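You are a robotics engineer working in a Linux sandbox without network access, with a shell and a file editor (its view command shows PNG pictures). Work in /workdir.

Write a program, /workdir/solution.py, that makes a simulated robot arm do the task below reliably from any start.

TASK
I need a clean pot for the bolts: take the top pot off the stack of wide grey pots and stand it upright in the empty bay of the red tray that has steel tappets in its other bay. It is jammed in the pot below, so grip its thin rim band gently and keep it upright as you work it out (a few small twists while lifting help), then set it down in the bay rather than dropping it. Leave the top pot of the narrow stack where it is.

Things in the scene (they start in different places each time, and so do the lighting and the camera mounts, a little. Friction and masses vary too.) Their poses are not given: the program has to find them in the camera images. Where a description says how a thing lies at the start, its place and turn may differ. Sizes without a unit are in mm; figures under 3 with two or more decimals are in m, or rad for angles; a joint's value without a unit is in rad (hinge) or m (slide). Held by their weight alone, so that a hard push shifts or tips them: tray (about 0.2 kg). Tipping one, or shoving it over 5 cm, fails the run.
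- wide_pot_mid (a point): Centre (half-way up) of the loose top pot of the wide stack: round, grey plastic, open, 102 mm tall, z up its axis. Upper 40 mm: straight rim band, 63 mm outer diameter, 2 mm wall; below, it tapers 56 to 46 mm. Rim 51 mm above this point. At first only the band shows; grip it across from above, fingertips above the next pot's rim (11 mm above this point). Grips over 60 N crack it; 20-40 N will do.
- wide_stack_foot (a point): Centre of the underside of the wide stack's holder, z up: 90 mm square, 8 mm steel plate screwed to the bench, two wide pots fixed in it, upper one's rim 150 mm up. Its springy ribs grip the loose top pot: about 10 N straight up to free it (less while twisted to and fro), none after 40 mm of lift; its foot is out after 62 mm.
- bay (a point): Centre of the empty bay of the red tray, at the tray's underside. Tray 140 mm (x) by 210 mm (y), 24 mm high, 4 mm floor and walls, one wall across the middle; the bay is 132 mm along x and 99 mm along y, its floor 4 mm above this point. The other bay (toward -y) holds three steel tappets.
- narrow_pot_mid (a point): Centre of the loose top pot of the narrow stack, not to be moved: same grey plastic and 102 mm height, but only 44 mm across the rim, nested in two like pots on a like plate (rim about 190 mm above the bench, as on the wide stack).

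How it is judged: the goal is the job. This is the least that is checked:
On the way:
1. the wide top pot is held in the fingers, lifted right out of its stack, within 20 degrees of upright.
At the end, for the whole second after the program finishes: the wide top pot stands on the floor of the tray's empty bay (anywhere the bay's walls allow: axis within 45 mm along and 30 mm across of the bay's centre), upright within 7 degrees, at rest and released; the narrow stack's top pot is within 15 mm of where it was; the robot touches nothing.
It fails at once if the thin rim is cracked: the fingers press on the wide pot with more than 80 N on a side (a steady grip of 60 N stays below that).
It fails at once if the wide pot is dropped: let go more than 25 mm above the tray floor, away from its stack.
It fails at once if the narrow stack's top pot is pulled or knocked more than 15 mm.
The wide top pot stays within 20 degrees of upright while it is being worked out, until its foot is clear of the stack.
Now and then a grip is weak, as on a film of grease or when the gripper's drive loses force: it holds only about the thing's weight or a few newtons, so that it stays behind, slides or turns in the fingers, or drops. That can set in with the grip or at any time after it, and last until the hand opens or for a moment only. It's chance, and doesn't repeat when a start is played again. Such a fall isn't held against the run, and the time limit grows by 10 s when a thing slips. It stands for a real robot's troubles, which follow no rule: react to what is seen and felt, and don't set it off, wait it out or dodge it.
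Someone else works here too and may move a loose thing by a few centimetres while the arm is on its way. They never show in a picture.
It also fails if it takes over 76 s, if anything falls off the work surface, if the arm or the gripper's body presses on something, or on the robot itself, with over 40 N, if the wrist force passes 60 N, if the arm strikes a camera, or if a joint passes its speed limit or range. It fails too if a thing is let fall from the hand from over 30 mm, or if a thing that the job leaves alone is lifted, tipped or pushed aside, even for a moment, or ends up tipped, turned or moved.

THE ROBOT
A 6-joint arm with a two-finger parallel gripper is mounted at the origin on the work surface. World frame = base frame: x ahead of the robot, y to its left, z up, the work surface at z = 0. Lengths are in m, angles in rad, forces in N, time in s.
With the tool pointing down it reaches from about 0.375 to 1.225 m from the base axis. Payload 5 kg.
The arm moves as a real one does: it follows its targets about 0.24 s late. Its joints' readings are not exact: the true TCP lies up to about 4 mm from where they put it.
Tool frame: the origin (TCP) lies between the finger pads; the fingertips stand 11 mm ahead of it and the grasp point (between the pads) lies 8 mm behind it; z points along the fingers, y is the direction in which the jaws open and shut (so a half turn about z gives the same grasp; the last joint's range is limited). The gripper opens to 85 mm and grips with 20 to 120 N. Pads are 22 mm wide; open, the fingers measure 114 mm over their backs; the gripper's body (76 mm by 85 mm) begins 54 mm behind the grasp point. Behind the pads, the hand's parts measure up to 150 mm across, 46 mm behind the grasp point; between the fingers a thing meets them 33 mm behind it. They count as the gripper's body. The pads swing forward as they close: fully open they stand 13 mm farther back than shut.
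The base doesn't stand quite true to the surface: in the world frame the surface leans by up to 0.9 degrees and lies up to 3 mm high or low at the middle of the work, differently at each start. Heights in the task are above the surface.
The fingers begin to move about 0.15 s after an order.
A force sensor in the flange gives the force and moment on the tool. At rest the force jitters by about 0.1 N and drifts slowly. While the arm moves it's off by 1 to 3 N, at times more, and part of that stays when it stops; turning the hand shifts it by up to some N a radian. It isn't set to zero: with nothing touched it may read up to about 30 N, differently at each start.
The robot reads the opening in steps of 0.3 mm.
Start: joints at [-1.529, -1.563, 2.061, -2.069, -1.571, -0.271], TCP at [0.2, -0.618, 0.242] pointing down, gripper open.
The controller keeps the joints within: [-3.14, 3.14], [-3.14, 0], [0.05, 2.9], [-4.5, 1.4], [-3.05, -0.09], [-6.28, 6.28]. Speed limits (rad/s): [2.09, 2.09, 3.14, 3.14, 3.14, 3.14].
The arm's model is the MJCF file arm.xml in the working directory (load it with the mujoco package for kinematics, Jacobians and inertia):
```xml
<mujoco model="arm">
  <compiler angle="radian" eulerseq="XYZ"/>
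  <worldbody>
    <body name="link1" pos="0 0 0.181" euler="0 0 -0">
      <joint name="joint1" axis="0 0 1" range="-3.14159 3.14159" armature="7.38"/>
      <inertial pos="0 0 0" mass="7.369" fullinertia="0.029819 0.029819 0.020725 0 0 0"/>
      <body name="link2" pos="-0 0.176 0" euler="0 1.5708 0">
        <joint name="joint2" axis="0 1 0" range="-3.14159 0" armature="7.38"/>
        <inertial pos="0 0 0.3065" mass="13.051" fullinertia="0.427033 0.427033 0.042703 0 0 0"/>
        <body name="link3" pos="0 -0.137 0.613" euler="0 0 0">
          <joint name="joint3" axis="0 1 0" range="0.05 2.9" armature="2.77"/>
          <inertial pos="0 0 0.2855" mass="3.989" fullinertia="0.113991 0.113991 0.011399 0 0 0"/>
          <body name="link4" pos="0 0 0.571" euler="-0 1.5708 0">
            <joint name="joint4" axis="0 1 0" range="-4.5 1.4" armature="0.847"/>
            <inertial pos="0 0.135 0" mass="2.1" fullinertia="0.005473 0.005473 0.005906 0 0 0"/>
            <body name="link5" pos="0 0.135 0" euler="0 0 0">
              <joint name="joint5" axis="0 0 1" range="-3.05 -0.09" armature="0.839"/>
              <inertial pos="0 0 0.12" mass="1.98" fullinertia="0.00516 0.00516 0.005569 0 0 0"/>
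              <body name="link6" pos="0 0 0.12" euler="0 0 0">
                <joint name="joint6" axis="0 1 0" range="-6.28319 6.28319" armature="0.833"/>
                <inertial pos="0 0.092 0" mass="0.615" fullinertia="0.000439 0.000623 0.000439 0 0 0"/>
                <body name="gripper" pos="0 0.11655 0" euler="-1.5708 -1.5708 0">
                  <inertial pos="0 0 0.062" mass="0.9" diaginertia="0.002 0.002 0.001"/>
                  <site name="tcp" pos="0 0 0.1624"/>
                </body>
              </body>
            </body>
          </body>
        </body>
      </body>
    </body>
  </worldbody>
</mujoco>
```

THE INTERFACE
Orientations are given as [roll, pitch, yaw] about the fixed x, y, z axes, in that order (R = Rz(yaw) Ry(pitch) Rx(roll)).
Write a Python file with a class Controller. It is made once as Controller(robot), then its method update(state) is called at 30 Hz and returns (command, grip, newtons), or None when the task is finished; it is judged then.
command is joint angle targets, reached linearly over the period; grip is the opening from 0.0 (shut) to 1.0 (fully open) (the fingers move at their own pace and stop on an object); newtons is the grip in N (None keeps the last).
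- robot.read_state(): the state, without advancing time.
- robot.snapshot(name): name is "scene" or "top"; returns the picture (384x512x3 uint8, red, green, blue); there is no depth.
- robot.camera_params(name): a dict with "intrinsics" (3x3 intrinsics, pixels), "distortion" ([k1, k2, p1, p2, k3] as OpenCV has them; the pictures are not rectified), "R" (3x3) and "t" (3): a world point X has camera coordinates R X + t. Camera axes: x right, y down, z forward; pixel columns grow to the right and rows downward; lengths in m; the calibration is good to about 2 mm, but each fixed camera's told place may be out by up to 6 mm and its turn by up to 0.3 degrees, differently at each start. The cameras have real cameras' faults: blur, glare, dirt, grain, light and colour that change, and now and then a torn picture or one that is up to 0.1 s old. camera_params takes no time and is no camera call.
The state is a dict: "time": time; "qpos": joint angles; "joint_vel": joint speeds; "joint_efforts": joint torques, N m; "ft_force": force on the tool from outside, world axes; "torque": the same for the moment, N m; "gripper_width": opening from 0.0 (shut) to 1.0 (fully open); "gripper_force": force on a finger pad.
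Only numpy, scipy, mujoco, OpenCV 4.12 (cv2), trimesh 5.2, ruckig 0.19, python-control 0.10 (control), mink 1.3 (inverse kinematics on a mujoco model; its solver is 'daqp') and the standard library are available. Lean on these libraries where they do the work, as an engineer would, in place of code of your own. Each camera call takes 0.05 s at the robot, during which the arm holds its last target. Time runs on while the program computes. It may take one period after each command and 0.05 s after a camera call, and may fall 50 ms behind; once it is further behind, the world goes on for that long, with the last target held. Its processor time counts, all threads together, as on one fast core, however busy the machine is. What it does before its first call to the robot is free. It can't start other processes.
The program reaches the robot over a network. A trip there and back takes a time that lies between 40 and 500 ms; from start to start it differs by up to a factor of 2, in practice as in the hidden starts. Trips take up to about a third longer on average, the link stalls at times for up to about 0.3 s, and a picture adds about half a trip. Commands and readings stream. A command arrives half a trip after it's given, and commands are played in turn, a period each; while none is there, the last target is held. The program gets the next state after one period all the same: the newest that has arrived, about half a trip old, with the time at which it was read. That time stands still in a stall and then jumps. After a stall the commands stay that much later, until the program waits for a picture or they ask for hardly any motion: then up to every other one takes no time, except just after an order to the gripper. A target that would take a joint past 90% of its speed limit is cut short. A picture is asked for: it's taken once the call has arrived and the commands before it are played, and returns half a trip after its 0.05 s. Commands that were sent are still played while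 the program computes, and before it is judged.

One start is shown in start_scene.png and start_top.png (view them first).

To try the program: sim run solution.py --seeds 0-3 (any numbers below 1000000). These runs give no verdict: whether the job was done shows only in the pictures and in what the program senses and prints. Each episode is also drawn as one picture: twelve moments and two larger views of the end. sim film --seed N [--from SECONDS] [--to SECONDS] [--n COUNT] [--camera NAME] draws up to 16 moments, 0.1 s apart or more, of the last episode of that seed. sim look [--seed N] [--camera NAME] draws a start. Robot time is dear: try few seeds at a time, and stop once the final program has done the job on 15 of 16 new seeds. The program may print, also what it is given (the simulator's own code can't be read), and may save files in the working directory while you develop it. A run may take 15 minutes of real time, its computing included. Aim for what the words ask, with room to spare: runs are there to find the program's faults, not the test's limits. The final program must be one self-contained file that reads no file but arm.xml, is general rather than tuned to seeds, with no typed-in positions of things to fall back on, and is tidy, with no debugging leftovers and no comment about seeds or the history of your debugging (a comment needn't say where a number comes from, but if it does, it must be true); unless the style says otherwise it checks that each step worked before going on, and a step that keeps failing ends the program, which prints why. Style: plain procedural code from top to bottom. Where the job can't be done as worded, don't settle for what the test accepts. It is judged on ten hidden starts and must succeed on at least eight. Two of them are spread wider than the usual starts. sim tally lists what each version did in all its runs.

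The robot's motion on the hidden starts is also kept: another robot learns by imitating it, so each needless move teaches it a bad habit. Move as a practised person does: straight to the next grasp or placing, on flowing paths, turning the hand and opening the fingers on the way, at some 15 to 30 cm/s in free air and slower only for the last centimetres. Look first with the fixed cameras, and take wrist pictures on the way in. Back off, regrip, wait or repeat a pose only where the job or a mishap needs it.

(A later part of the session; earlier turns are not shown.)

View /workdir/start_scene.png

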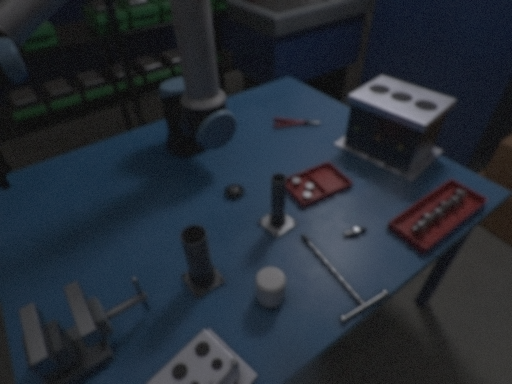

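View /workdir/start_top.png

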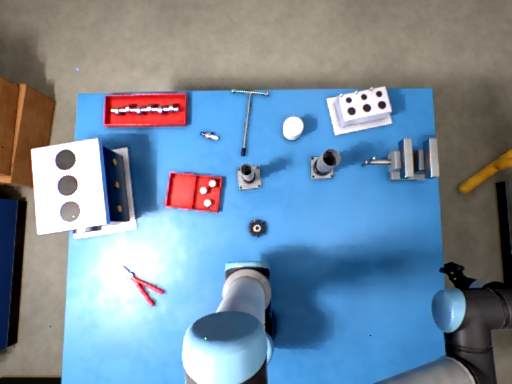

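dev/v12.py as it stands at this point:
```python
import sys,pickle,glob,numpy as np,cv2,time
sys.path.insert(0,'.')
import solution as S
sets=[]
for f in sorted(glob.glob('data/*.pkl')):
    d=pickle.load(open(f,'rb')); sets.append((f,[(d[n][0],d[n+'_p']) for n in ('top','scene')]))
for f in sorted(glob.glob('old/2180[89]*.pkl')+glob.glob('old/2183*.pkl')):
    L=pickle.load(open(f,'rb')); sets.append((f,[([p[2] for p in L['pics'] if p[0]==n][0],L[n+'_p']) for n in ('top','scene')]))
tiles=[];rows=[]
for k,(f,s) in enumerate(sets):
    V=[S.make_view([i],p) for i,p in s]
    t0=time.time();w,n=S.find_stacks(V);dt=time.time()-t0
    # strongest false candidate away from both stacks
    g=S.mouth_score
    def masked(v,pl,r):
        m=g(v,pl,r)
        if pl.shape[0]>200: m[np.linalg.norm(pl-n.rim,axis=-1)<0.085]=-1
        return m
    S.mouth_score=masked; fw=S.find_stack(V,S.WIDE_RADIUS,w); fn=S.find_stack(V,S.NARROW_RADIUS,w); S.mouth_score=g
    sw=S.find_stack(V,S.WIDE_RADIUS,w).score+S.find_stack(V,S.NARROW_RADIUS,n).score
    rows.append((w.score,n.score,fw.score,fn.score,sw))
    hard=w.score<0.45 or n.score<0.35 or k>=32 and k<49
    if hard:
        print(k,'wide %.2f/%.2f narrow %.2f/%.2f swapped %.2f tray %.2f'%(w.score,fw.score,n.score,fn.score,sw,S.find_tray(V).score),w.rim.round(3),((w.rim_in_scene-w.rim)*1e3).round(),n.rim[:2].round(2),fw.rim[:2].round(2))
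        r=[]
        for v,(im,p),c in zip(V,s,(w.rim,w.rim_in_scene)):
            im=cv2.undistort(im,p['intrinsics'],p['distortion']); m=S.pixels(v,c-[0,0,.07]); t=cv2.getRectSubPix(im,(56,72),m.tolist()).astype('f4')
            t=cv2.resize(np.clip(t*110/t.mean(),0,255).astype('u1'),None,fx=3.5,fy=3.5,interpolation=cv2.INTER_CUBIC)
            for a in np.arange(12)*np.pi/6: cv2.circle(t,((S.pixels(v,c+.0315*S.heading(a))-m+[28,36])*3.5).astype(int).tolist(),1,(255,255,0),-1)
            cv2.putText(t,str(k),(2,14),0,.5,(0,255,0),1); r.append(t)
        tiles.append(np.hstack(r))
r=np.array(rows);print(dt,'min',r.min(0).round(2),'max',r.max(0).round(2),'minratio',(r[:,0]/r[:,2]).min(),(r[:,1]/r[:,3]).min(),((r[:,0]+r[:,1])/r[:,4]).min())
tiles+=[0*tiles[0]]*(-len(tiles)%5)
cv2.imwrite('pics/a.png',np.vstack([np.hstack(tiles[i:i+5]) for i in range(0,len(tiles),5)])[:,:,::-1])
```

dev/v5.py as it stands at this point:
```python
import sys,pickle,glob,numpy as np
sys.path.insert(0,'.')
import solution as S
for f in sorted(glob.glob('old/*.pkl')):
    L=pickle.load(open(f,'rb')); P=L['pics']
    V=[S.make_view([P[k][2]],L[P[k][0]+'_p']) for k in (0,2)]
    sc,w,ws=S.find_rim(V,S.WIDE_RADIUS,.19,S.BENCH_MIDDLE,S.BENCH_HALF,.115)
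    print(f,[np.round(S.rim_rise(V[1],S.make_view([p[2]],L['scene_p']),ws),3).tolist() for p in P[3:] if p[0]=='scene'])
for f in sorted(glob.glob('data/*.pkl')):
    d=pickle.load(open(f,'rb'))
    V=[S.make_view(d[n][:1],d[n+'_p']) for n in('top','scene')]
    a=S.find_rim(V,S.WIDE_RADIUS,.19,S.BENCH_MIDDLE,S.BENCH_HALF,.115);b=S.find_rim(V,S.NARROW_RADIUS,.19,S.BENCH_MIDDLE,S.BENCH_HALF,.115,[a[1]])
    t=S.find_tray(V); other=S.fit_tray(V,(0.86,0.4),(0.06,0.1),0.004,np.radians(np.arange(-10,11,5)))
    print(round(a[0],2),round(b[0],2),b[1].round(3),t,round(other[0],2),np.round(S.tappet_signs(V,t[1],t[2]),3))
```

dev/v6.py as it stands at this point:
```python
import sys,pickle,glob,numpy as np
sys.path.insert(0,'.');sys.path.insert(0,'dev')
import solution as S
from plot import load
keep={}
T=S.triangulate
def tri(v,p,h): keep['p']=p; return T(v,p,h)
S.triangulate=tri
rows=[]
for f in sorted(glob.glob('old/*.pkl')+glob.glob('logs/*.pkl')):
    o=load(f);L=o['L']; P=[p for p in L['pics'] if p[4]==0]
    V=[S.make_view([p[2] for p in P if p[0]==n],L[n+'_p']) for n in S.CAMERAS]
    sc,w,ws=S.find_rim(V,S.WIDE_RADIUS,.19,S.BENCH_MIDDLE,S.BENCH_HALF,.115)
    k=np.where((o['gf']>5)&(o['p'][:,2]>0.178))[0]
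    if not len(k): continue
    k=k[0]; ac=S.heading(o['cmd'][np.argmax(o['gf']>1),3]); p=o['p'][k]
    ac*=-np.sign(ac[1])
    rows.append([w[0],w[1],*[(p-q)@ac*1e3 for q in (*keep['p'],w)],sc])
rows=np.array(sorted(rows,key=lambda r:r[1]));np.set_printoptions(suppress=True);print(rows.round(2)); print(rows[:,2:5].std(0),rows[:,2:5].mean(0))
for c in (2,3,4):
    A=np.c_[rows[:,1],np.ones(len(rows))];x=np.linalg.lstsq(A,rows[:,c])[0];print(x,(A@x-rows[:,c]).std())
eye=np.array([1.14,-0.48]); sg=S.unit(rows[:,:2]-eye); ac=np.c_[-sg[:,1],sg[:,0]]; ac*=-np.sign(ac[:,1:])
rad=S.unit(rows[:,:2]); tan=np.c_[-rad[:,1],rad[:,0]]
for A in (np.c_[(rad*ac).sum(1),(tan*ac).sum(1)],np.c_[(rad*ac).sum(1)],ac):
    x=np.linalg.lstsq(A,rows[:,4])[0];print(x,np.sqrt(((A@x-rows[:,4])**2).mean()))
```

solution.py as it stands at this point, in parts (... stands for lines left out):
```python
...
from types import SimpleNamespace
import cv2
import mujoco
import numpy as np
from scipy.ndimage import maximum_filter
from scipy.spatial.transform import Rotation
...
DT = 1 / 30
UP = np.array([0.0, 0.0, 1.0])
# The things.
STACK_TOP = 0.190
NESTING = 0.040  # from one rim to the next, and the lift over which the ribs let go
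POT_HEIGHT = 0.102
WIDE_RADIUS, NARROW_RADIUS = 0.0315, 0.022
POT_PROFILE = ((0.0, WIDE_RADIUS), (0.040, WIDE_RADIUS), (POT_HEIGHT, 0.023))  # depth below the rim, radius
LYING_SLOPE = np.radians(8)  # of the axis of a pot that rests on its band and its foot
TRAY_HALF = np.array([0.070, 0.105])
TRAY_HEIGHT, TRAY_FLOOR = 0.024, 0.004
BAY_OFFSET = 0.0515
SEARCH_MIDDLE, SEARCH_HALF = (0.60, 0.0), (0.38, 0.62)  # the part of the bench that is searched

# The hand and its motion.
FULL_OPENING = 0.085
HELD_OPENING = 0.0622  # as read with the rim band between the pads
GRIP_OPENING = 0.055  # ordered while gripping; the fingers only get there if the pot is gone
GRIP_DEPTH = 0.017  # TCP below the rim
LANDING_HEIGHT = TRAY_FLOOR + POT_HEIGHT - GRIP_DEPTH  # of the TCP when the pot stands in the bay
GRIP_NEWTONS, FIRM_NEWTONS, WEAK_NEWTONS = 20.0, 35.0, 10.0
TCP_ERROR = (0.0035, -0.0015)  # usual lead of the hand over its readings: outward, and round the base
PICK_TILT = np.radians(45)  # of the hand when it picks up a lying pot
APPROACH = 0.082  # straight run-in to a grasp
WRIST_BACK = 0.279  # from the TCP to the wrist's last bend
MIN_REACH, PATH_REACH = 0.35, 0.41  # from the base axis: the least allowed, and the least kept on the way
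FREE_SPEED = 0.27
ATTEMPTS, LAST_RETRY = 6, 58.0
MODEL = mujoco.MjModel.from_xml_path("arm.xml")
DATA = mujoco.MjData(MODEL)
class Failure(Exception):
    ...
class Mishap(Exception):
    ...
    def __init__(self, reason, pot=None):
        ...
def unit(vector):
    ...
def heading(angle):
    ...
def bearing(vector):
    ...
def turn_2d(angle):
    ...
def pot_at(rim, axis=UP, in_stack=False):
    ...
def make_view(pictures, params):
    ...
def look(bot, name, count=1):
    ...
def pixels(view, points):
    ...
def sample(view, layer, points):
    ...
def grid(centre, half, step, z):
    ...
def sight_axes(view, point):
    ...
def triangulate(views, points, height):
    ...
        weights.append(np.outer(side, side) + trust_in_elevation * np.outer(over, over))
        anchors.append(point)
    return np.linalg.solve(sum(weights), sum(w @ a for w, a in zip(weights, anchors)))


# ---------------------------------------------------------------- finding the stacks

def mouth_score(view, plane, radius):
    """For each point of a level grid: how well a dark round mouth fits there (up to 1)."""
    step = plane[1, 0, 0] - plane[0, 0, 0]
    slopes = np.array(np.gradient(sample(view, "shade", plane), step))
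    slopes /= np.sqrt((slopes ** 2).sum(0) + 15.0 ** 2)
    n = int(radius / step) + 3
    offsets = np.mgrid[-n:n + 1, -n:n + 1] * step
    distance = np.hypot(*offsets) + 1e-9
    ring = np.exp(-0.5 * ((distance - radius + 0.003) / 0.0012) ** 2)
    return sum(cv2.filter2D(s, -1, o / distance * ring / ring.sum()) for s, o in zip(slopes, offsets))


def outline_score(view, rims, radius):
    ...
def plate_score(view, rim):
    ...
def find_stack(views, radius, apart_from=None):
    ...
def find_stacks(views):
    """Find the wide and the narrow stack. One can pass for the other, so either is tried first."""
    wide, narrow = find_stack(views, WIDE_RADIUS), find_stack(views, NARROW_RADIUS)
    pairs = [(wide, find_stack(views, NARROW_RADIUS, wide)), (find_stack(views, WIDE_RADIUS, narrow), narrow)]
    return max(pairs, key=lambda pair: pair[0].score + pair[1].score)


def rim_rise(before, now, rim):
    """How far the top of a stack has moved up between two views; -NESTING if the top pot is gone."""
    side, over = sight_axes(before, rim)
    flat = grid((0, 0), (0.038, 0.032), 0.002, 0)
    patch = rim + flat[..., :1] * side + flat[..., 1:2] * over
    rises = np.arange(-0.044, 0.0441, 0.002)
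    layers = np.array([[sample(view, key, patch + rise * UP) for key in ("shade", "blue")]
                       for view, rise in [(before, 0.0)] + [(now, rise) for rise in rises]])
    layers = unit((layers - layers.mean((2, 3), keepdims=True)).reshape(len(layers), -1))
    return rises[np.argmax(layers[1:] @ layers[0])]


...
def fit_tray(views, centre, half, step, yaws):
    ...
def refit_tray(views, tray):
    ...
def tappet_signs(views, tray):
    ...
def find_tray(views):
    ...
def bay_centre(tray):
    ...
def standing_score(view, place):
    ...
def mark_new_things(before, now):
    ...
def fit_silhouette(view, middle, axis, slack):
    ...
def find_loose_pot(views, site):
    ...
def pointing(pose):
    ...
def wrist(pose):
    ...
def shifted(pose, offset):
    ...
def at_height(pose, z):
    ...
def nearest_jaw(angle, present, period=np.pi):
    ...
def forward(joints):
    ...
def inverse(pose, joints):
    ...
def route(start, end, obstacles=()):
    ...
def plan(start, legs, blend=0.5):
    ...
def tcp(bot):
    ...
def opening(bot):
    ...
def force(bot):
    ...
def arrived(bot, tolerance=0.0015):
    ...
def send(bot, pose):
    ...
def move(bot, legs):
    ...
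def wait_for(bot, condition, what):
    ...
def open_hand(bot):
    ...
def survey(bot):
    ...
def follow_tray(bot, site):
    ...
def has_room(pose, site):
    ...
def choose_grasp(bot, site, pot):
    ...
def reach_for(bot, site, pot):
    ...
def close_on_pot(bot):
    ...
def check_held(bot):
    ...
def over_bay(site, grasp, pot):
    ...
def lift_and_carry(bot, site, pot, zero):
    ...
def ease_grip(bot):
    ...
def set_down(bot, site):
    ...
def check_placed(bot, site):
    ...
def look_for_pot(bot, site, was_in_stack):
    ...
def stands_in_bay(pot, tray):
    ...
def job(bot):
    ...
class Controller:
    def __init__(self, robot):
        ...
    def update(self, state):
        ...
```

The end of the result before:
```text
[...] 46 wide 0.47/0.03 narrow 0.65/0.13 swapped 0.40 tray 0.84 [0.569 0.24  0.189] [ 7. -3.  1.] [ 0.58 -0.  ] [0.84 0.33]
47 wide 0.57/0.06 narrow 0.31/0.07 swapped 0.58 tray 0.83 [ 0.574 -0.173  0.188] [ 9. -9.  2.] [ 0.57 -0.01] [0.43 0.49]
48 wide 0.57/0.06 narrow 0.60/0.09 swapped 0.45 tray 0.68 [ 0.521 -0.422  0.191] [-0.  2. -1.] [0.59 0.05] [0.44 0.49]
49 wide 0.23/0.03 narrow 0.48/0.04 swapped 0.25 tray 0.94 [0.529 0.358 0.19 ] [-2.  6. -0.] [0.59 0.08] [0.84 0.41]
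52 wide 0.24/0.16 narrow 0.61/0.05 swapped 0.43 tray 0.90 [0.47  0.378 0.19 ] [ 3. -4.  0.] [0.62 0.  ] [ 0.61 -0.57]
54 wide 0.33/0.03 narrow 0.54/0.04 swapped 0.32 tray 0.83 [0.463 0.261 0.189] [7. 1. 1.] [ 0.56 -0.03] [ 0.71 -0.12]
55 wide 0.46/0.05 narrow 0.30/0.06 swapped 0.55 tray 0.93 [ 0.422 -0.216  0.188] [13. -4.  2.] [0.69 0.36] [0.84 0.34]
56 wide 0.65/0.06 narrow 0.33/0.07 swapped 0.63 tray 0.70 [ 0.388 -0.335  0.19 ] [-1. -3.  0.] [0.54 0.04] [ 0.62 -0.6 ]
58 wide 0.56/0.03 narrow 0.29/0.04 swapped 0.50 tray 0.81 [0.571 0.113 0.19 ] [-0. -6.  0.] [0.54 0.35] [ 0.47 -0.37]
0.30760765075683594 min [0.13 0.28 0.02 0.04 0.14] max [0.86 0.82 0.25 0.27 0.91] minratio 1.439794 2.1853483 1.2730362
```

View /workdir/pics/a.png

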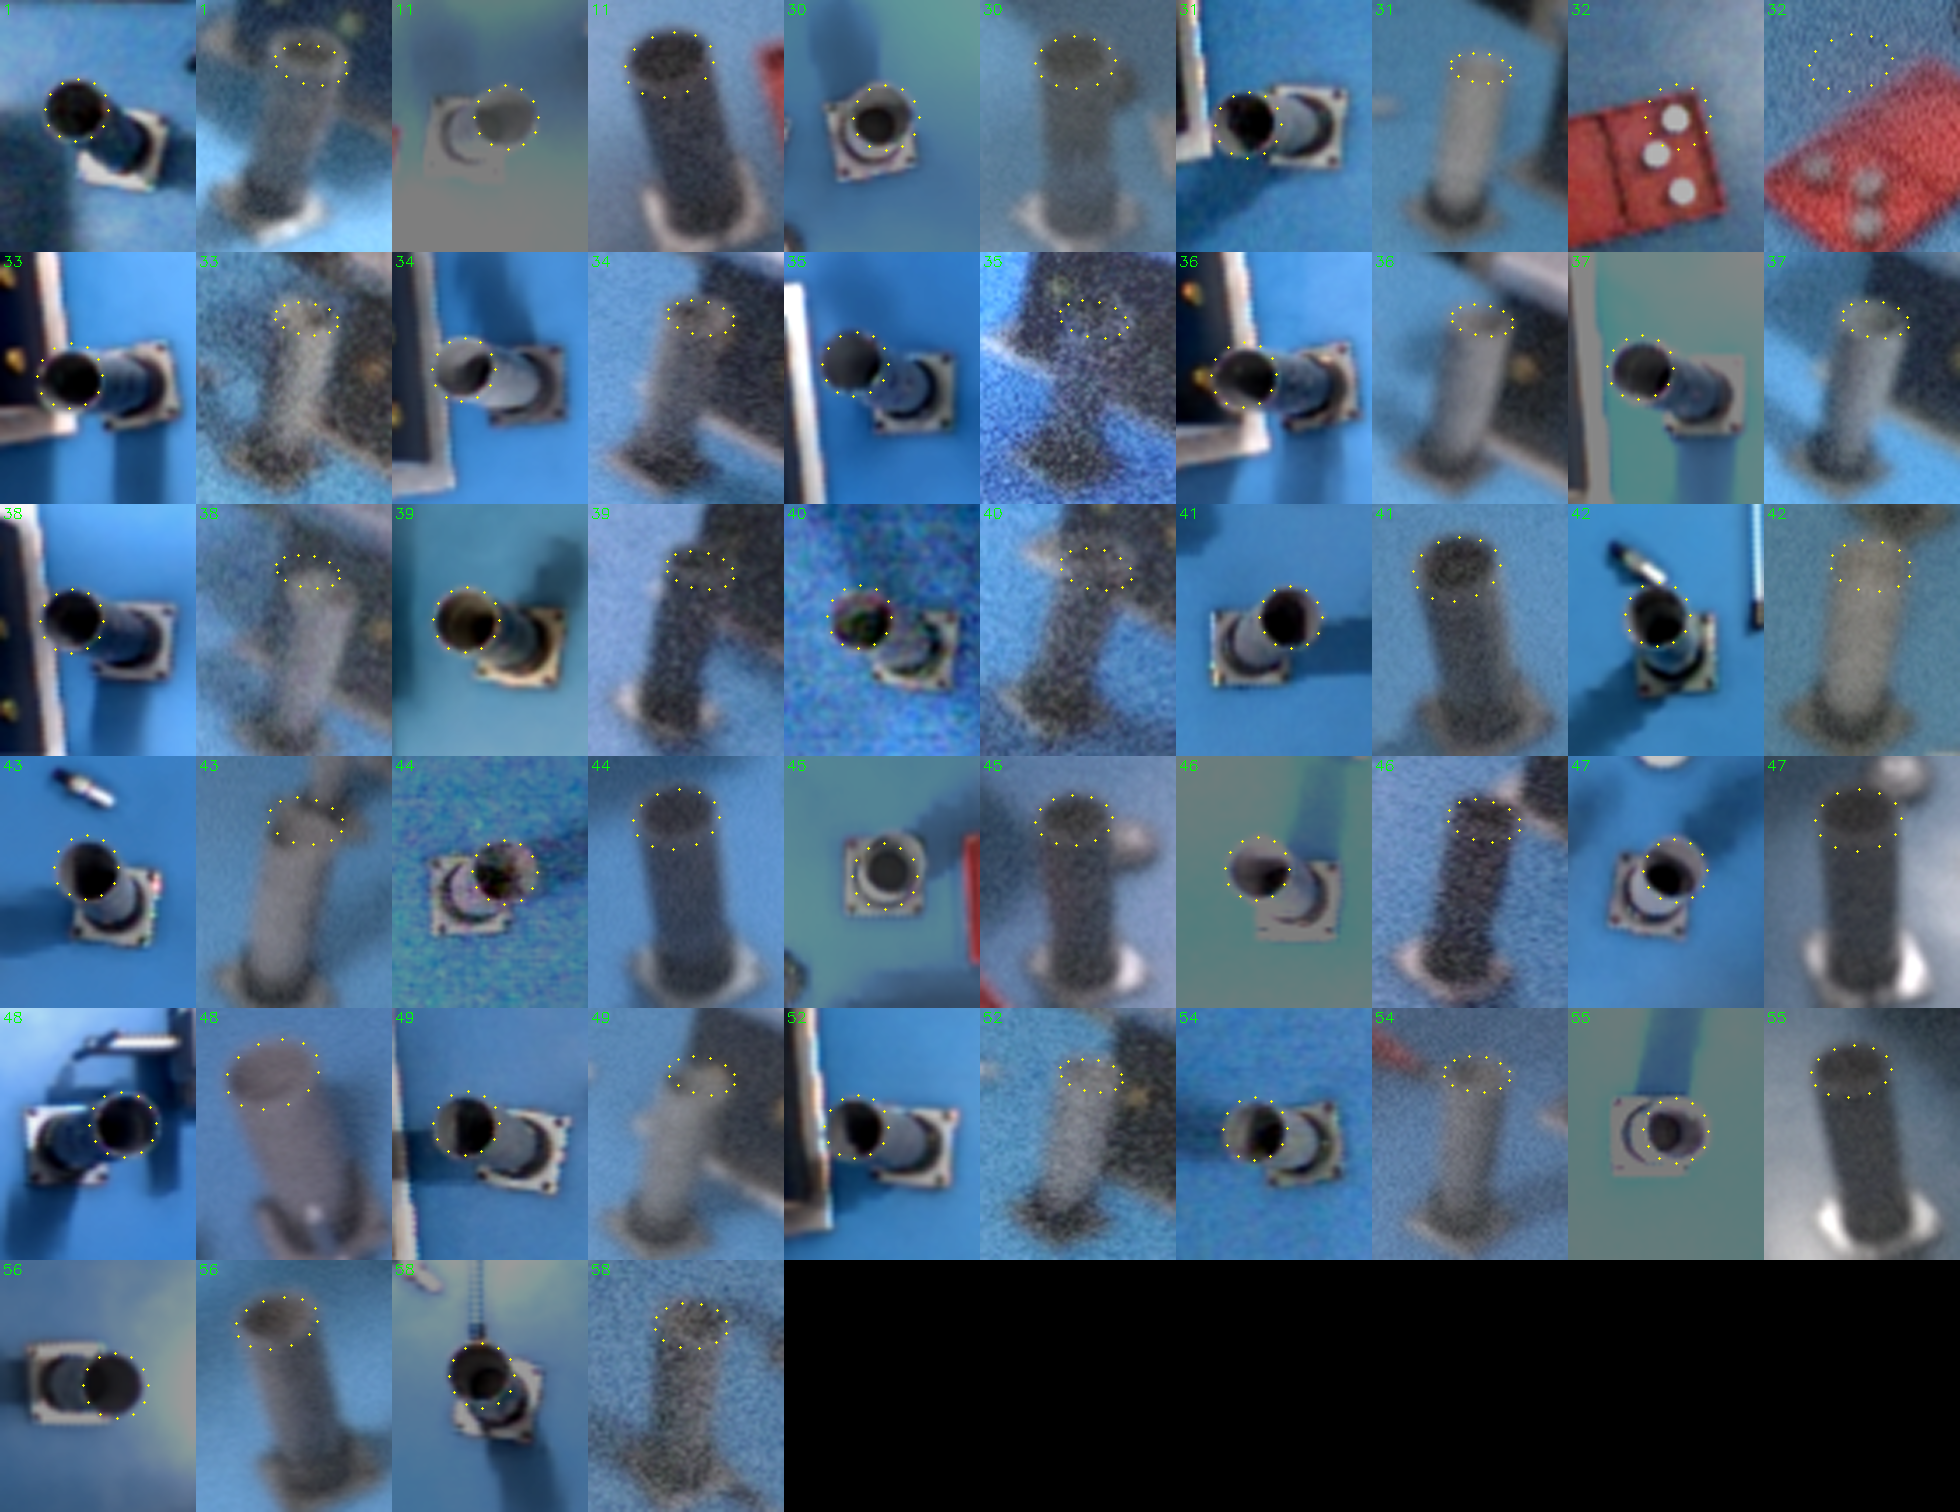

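```bash
cd /workdir; cp solution.py dev/sol_v5.py; python - <<'E'
s=open('solution.py').read()
def rep(a,b):
    global s
    assert s.count(a)==1,a
    s=s.replace(a,b)
a=s.index("def mouth_score");b=s.index("def rim_rise")
s=s[:a]+'''def edge_directions(view, layer, plane, faint):
    """The layer's slope over a level grid, shortened to length 1, and less where the slope is faint."""
    slopes = np.array(np.gradient(sample(view, layer, plane), plane[1, 0, 0] - plane[0, 0, 0]))
    return (slopes / np.sqrt((slopes ** 2).sum(0) + faint ** 2)).astype(np.float32)


def mouth_score(view, plane, radius):
    """For each point of a level grid: how well a round mouth, mostly darker than its surroundings, fits (up to 1)."""
    step = plane[1, 0, 0] - plane[0, 0, 0]
    x, y = edge_directions(view, "shade", plane, 15.0)
    n = int(radius / step) + 3
    offsets = np.mgrid[-n:n + 1, -n:n + 1] * step
    distance = np.hypot(*offsets) + 1e-9
    ring = np.exp(-0.5 * ((distance - radius + 0.003) / 0.0012) ** 2)
    u, v = offsets / distance
    terms = ((x, u), (y, v), (x * x, u * u), (2 * x * y, u * v), (y * y, v * v))
    return sum(cv2.filter2D(edges, -1, normal * ring / ring.sum()) for edges, normal in terms) / 2


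def plate_score(view, plane):
    """For each point of a level grid: how well a grey square plate on the blue bench fits, at any yaw (up to 1)."""
    step = plane[1, 0, 0] - plane[0, 0, 0]
    edges = edge_directions(view, "blue", plane, 15.0)
    n = int(1.5 * PLATE_HALF / step) + 2
    offsets = np.moveaxis(np.mgrid[-n:n + 1, -n:n + 1] * step, 0, -1)
    scores = []
    for yaw in np.radians(np.arange(0, 90, 10)):
        local = offsets @ turn_2d(yaw)
        farthest = np.abs(local).max(-1, keepdims=True)
        border = np.exp(-0.5 * ((farthest - PLATE_HALF) / 0.002) ** 2)
        normals = (np.sign(local) * (np.abs(local) == farthest)) @ turn_2d(yaw).T * border / border.sum()
        scores.append(sum(cv2.filter2D(edges[k], -1, normals[..., k]) for k in (0, 1)))
    return np.max(scores, 0)


def outline_score(view, rims, radius):
    """For each rim centre: how well the outline of a grey stack below it fits (up to 1)."""
    away = unit((rims - view["eye"]) * [1, 1, 0])
    side = np.cross(UP, away)
    depth, arc = np.linspace(0.005, 0.115, 10), np.linspace(-1.2, 1.2, 8)
    angle = np.r_[np.full(10, np.pi / 2), np.full(10, -np.pi / 2), arc][:, None]
    normals = np.cos(angle) * away[:, None] + np.sin(angle) * side[:, None]
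    axis = rims[:, None] - np.r_[depth, depth, np.zeros(8)][:, None] * UP
    outer, inner = axis + (radius + 0.003) * normals, axis + (radius - 0.005) * normals
    shade, blue = (sample(view, key, outer) - sample(view, key, inner) for key in ("shade", "blue"))
    return np.tanh(np.hypot(np.maximum(shade, -0.8 * shade), np.maximum(blue, 0)) / 0.3).mean(1)


def stack_candidates(views, radius, plane, plates):
    """Likely stacks: a mouth over a plate from above, and an outline from the side."""
    top, scene = views
    fits = mouth_score(top, plane, radius) + plates
    peaks = np.argwhere(fits == maximum_filter(fits, 15))
    candidates = []
    for i, j in peaks[np.argsort(-fits[tuple(peaks.T)])[:12]]:
        near = grid(plane[i, j], 0.024, 0.003, STACK_TOP).reshape(-1, 3)
        outlines = outline_score(scene, near, radius)
        candidates.append(SimpleNamespace(score=fits[i, j] + outlines.max(), radius=radius,
                                          rim_in_top=plane[i, j], rim_in_scene=near[outlines.argmax()]))
    return candidates


def refine_stack(views, stack):
    """Fit a stack's rim to the millimetre in either view, and join the two into stack.rim."""
    top, scene = views
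    plane, middle = grid(stack.rim_in_top, 0.04, 0.001, STACK_TOP), np.s_[37:44, 37:44]
    above = plane[middle].reshape(-1, 3)[mouth_score(top, plane, stack.radius)[middle].argmax()]
    near = grid(stack.rim_in_scene, 0.005, 0.001, STACK_TOP).reshape(-1, 3)
    stack.rim_in_scene = near[outline_score(scene, near, stack.radius).argmax()]
    stack.rim = triangulate(views, (above, stack.rim_in_scene), STACK_TOP)
    stack.mismatch = abs((above - stack.rim_in_scene) @ sight_axes(scene, above)[0])
    return stack


def find_stacks(views):
    """Find the wide and the narrow stack. One can pass for the other, so the best pair is taken."""
    plates = plate_score(views[0], grid(SEARCH_MIDDLE, SEARCH_HALF, 0.002, PLATE_HEIGHT))
    plane = grid(SEARCH_MIDDLE, SEARCH_HALF, 0.002, STACK_TOP)
    wides, narrows = (stack_candidates(views, radius, plane, maximum_filter(plates, 3))
                      for radius in (WIDE_RADIUS, NARROW_RADIUS))
    pairs = [(wide, narrow) for wide in wides for narrow in narrows
             if np.linalg.norm(wide.rim_in_top - narrow.rim_in_top) > 2 * PLATE_HALF]
    return [refine_stack(views, stack) for stack in max(pairs, key=lambda pair: pair[0].score + pair[1].score)]


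'''+s[b:]
rep("TRAY_HALF = ","PLATE_HALF, PLATE_HEIGHT = 0.045, 0.008\nTRAY_HALF = ")
open('solution.py','w').write(s)
s=open('dev/v12.py').read()
a=s.index("    # strongest");b=s.index("    if hard")
s=s[:a]+'''    pl=S.maximum_filter(S.plate_score(V[0],S.grid(S.SEARCH_MIDDLE,S.SEARCH_HALF,.002,.008)),3);G=S.grid(S.SEARCH_MIDDLE,S.SEARCH_HALF,.002,.19)
    W,Nn=[S.stack_candidates(V,r,G,pl) for r in (S.WIDE_RADIUS,S.NARROW_RADIUS)]
    d=lambda c,o:np.linalg.norm(c.rim_in_top-o.rim)
    best=lambda L:max(L,key=lambda c:c.score)
    fw=best([c for c in W if d(c,w)>.012 and d(c,n)>.05]);fn=best([c for c in Nn if d(c,w)>.05 and d(c,n)>.05]);fw.rim=fw.rim_in_top
    sw=max([c.score for c in W if d(c,n)<.05]+[0])+max([c.score for c in Nn if d(c,w)<.05]+[0])
    rows.append((w.score,n.score,fw.score,fn.score,sw,w.mismatch*1e3,n.mismatch*1e3))
    hard=k in (1,11,30,31,49,52,54,55,56,58) or k>=32 and k<49 or w.score-fw.score<0.3
'''+s[b:]
s=s.replace("(r[:,0]/r[:,2]).min(),(r[:,1]/r[:,3]).min(),((r[:,0]+r[:,1])/r[:,4]).min()","(r[:,0]-r[:,2]).min(),(r[:,1]-r[:,3]).min(),np.sort((r[:,0]+r[:,1])-r[:,4])[:6]")
open('dev/v12.py','w').write(s)
s=open('dev/v6.py').read()
s=s.replace("S.CAMERAS","('top','scene')").replace("sc,w,ws=S.find_rim(V,S.WIDE_RADIUS,.19,S.BENCH_MIDDLE,S.BENCH_HALF,.115)","W=S.find_stacks(V)[0];S.refine_stack(V,W);sc,w=W.score,W.rim").replace("glob.glob('old/*.pkl')+glob.glob('logs/*.pkl')","glob.glob('old/21[78][0-8]*.pkl')")
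open('dev/v6.py','w').write(s)
E
python dev/v12.py; python dev/v6.py
```

View /workdir/pics/a.png

```text
1 wide 2.06/1.57 narrow 2.54/1.50 swapped 3.42 tray 0.86 [0.625 0.329 0.19 ] [ 0. -4. -0.] [ 0.44 -0.25] [ 0.61 -0.59]
11 wide 1.97/1.27 narrow 1.63/1.40 swapped 1.68 tray 0.74 [ 0.5   -0.31   0.189] [ 9. -4.  1.] [0.42 0.35] [ 0.5  -0.05]
30 wide 2.20/1.39 narrow 2.15/1.32 swapped 3.81 tray 0.80 [ 0.517 -0.116  0.189] [ 4. -6.  1.] [0.51 0.03] [ 0.6  -0.61]
31 wide 2.12/1.49 narrow 2.49/1.73 swapped 3.65 tray 0.84 [0.403 0.363 0.192] [-12.   6.  -2.] [ 0.44 -0.3 ] [ 0.61 -0.6 ]
32 wide 1.90/1.43 narrow 2.36/1.32 swapped 3.46 tray 0.87 [0.582 0.416 0.19 ] [-3. 14. -0.] [0.56 0.01] [0.49 0.47]
33 wide 2.01/1.51 narrow 2.60/1.59 swapped 3.62 tray 0.81 [0.43  0.397 0.189] [ 9. -4.  1.] [0.55 0.07] [ 0.58 -0.19]
34 wide 1.89/1.49 narrow 2.35/1.39 swapped 3.35 tray 0.77 [0.491 0.384 0.191] [-4.  6. -1.] [ 0.6  -0.03] [ 0.61 -0.59]
35 wide 1.97/1.72 narrow 2.63/1.64 swapped 3.32 tray 0.94 [0.582 0.38  0.189] [  7. -15.   1.] [ 0.4  -0.24] [ 0.61 -0.59]
36 wide 1.97/1.42 narrow 2.58/1.51 swapped 3.75 tray 0.87 [0.444 0.414 0.19 ] [-4. 12. -0.] [ 0.54 -0.04] [0.42 0.47]
37 wide 1.99/1.11 narrow 2.49/1.23 swapped 3.16 tray 0.92 [0.511 0.371 0.189] [ 5. -2.  1.] [ 0.5  -0.25] [0.48 0.31]
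38 wide 2.02/1.28 narrow 2.49/1.26 swapped 3.41 tray 0.87 [0.532 0.398 0.189] [5. 4. 1.] [ 0.61 -0.02] [ 0.38 -0.38]
39 wide 2.26/1.51 narrow 2.54/1.60 swapped 3.85 tray 0.91 [0.536 0.332 0.188] [ 12. -15.   2.] [ 0.45 -0.23] [0.88 0.33]
40 wide 2.15/1.64 narrow 2.69/1.52 swapped 3.65 tray 0.84 [0.583 0.304 0.187] [ 13. -10.   3.] [ 0.43 -0.27] [ 0.61 -0.59]
41 wide 2.47/1.56 narrow 2.17/1.37 swapped 3.80 tray 0.93 [ 0.573 -0.291  0.189] [ 1. -5.  1.] [0.49 0.35] [ 0.61 -0.59]
42 wide 2.27/1.66 narrow 2.15/1.45 swapped 3.32 tray 0.86 [0.643 0.09  0.19 ] [ 3. -1.  0.] [0.45 0.34] [ 0.61 -0.59]
43 wide 2.31/1.43 narrow 2.17/1.47 swapped 3.58 tray 0.91 [0.596 0.139 0.189] [3. 2. 1.] [0.43 0.35] [ 0.61 -0.59]
44 wide 2.24/1.59 narrow 2.38/1.47 swapped 3.80 tray 0.80 [ 0.525 -0.244  0.188] [ 8. -7.  2.] [0.6  0.09] [ 0.53 -0.27]
45 wide 2.17/1.23 narrow 2.09/1.34 swapped 3.30 tray 0.93 [ 0.46  -0.082  0.188] [ 14. -10.   2.] [0.45 0.28] [ 0.87 -0.35]
46 wide 2.09/1.28 narrow 2.32/1.29 swapped 3.48 tray 0.84 [0.569 0.241 0.189] [ 6. -2.  1.] [ 0.58 -0.  ] [ 0.61 -0.59]
47 wide 2.28/1.35 narrow 1.93/1.52 swapped 3.62 tray 0.83 [ 0.574 -0.173  0.188] [ 8. -9.  2.] [ 0.57 -0.01] [ 0.77 -0.21]
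48 wide 2.29/1.33 narrow 2.49/1.54 swapped 3.48 tray 0.68 [ 0.521 -0.422  0.191] [-2.  2. -1.] [0.59 0.05] [0.83 0.31]
49 wide 1.99/1.26 narrow 2.33/1.41 swapped 3.39 tray 0.94 [0.528 0.357 0.189] [ 3. -2.  1.] [0.59 0.07] [0.83 0.31]
52 wide 2.11/1.29 narrow 2.47/1.34 swapped 3.56 tray 0.90 [0.469 0.378 0.19 ] [-2.  2. -0.] [0.62 0.  ] [0.83 0.32]
54 wide 2.00/1.26 narrow 2.42/1.33 swapped 3.64 tray 0.83 [0.463 0.261 0.189] [7. 1. 1.] [ 0.56 -0.03] [0.46 0.31]
55 wide 2.09/1.62 narrow 1.98/1.33 swapped 3.28 tray 0.93 [ 0.423 -0.216  0.188] [12. -4.  2.] [0.69 0.36] [ 0.42 -0.19]
56 wide 2.43/1.47 narrow 2.33/1.52 swapped 3.83 tray 0.70 [ 0.388 -0.334  0.19 ] [-1. -3.  0.] [0.54 0.04] [ 0.65 -0.6 ]
58 wide 2.29/1.30 narrow 2.09/1.32 swapped 3.42 tray 0.81 [0.572 0.113 0.19 ] [-1. -6. -0.] [0.55 0.35] [ 0.46 -0.38]
0.34418201446533203 min [1.89 1.63 1.11 1.22 1.68 0.12 0.02] max [ 2.64  2.69  1.8   1.74  4.13 13.51 12.81] minratio 0.2520561218261719 0.23808467388153076 [0.54334307 0.58959627 0.65202188 0.70978451 0.77985191 0.78266358]
[[  0.55  -0.4    0.22   2.41   1.22   2.38]
 [  0.53  -0.39  -5.76  -0.67  -3.01   2.3 ]
 [  0.53  -0.35   4.03  -0.57   1.68   2.64]
 [  0.55  -0.33   4.15   2.7    3.42   2.23]
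 [  0.39  -0.33   5.94  -0.34   2.65   2.43]
 [  0.5   -0.31  -0.07  -3.62  -2.08   1.97]
 [  0.37  -0.25  -3.96   0.63  -1.74   2.43]
 [  0.58  -0.24   5.59  -2.85   1.13   2.19]
 [  0.42  -0.22   2.57   2.69   2.52   2.09]
 [  0.53   0.07  -3.37  -0.75  -2.     2.54]
 [  0.57   0.11   6.21  -3.58   1.21   2.29]
 [  0.59   0.13  -2.93  -5.7   -4.25   2.29]
 [  0.4    0.21  -1.18  -0.96  -0.96   2.33]
 [  0.58   0.23   2.86  -5.03  -1.28   2.  ]
 [  0.42   0.24  -1.84   0.08  -0.89   2.3 ]
 [  0.46   0.26 -10.6    0.83  -4.57   2.  ]
 [  0.58   0.31  -1.11   6.48   2.74   2.18]
 [  0.45   0.32   4.86  -3.46   0.34   2.25]
 [  0.62   0.33   6.28   2.42   4.17   2.08]
 [  0.53   0.36  -2.15  -0.32  -1.14   2.  ]
 [  0.44   0.37   8.3   -3.02   2.35   1.93]
 [  0.47   0.38   1.29  -0.51   0.3    2.1 ]]
[4.58276942 2.83631548 2.39980454] [ 0.87808472 -0.59778546  0.08359191]
[-0.29276076  0.88433973] 4.581966991628717
[-1.01564728 -0.57608553] 2.8206695011392564
[-0.64027585  0.0972718 ] 2.3924645556546467
[ 0.32534424 -0.16027902] 2.386355171491499
[0.32289651] 2.3886071790989623
[ 0.52172142 -0.44907692] 2.391337199150902
```

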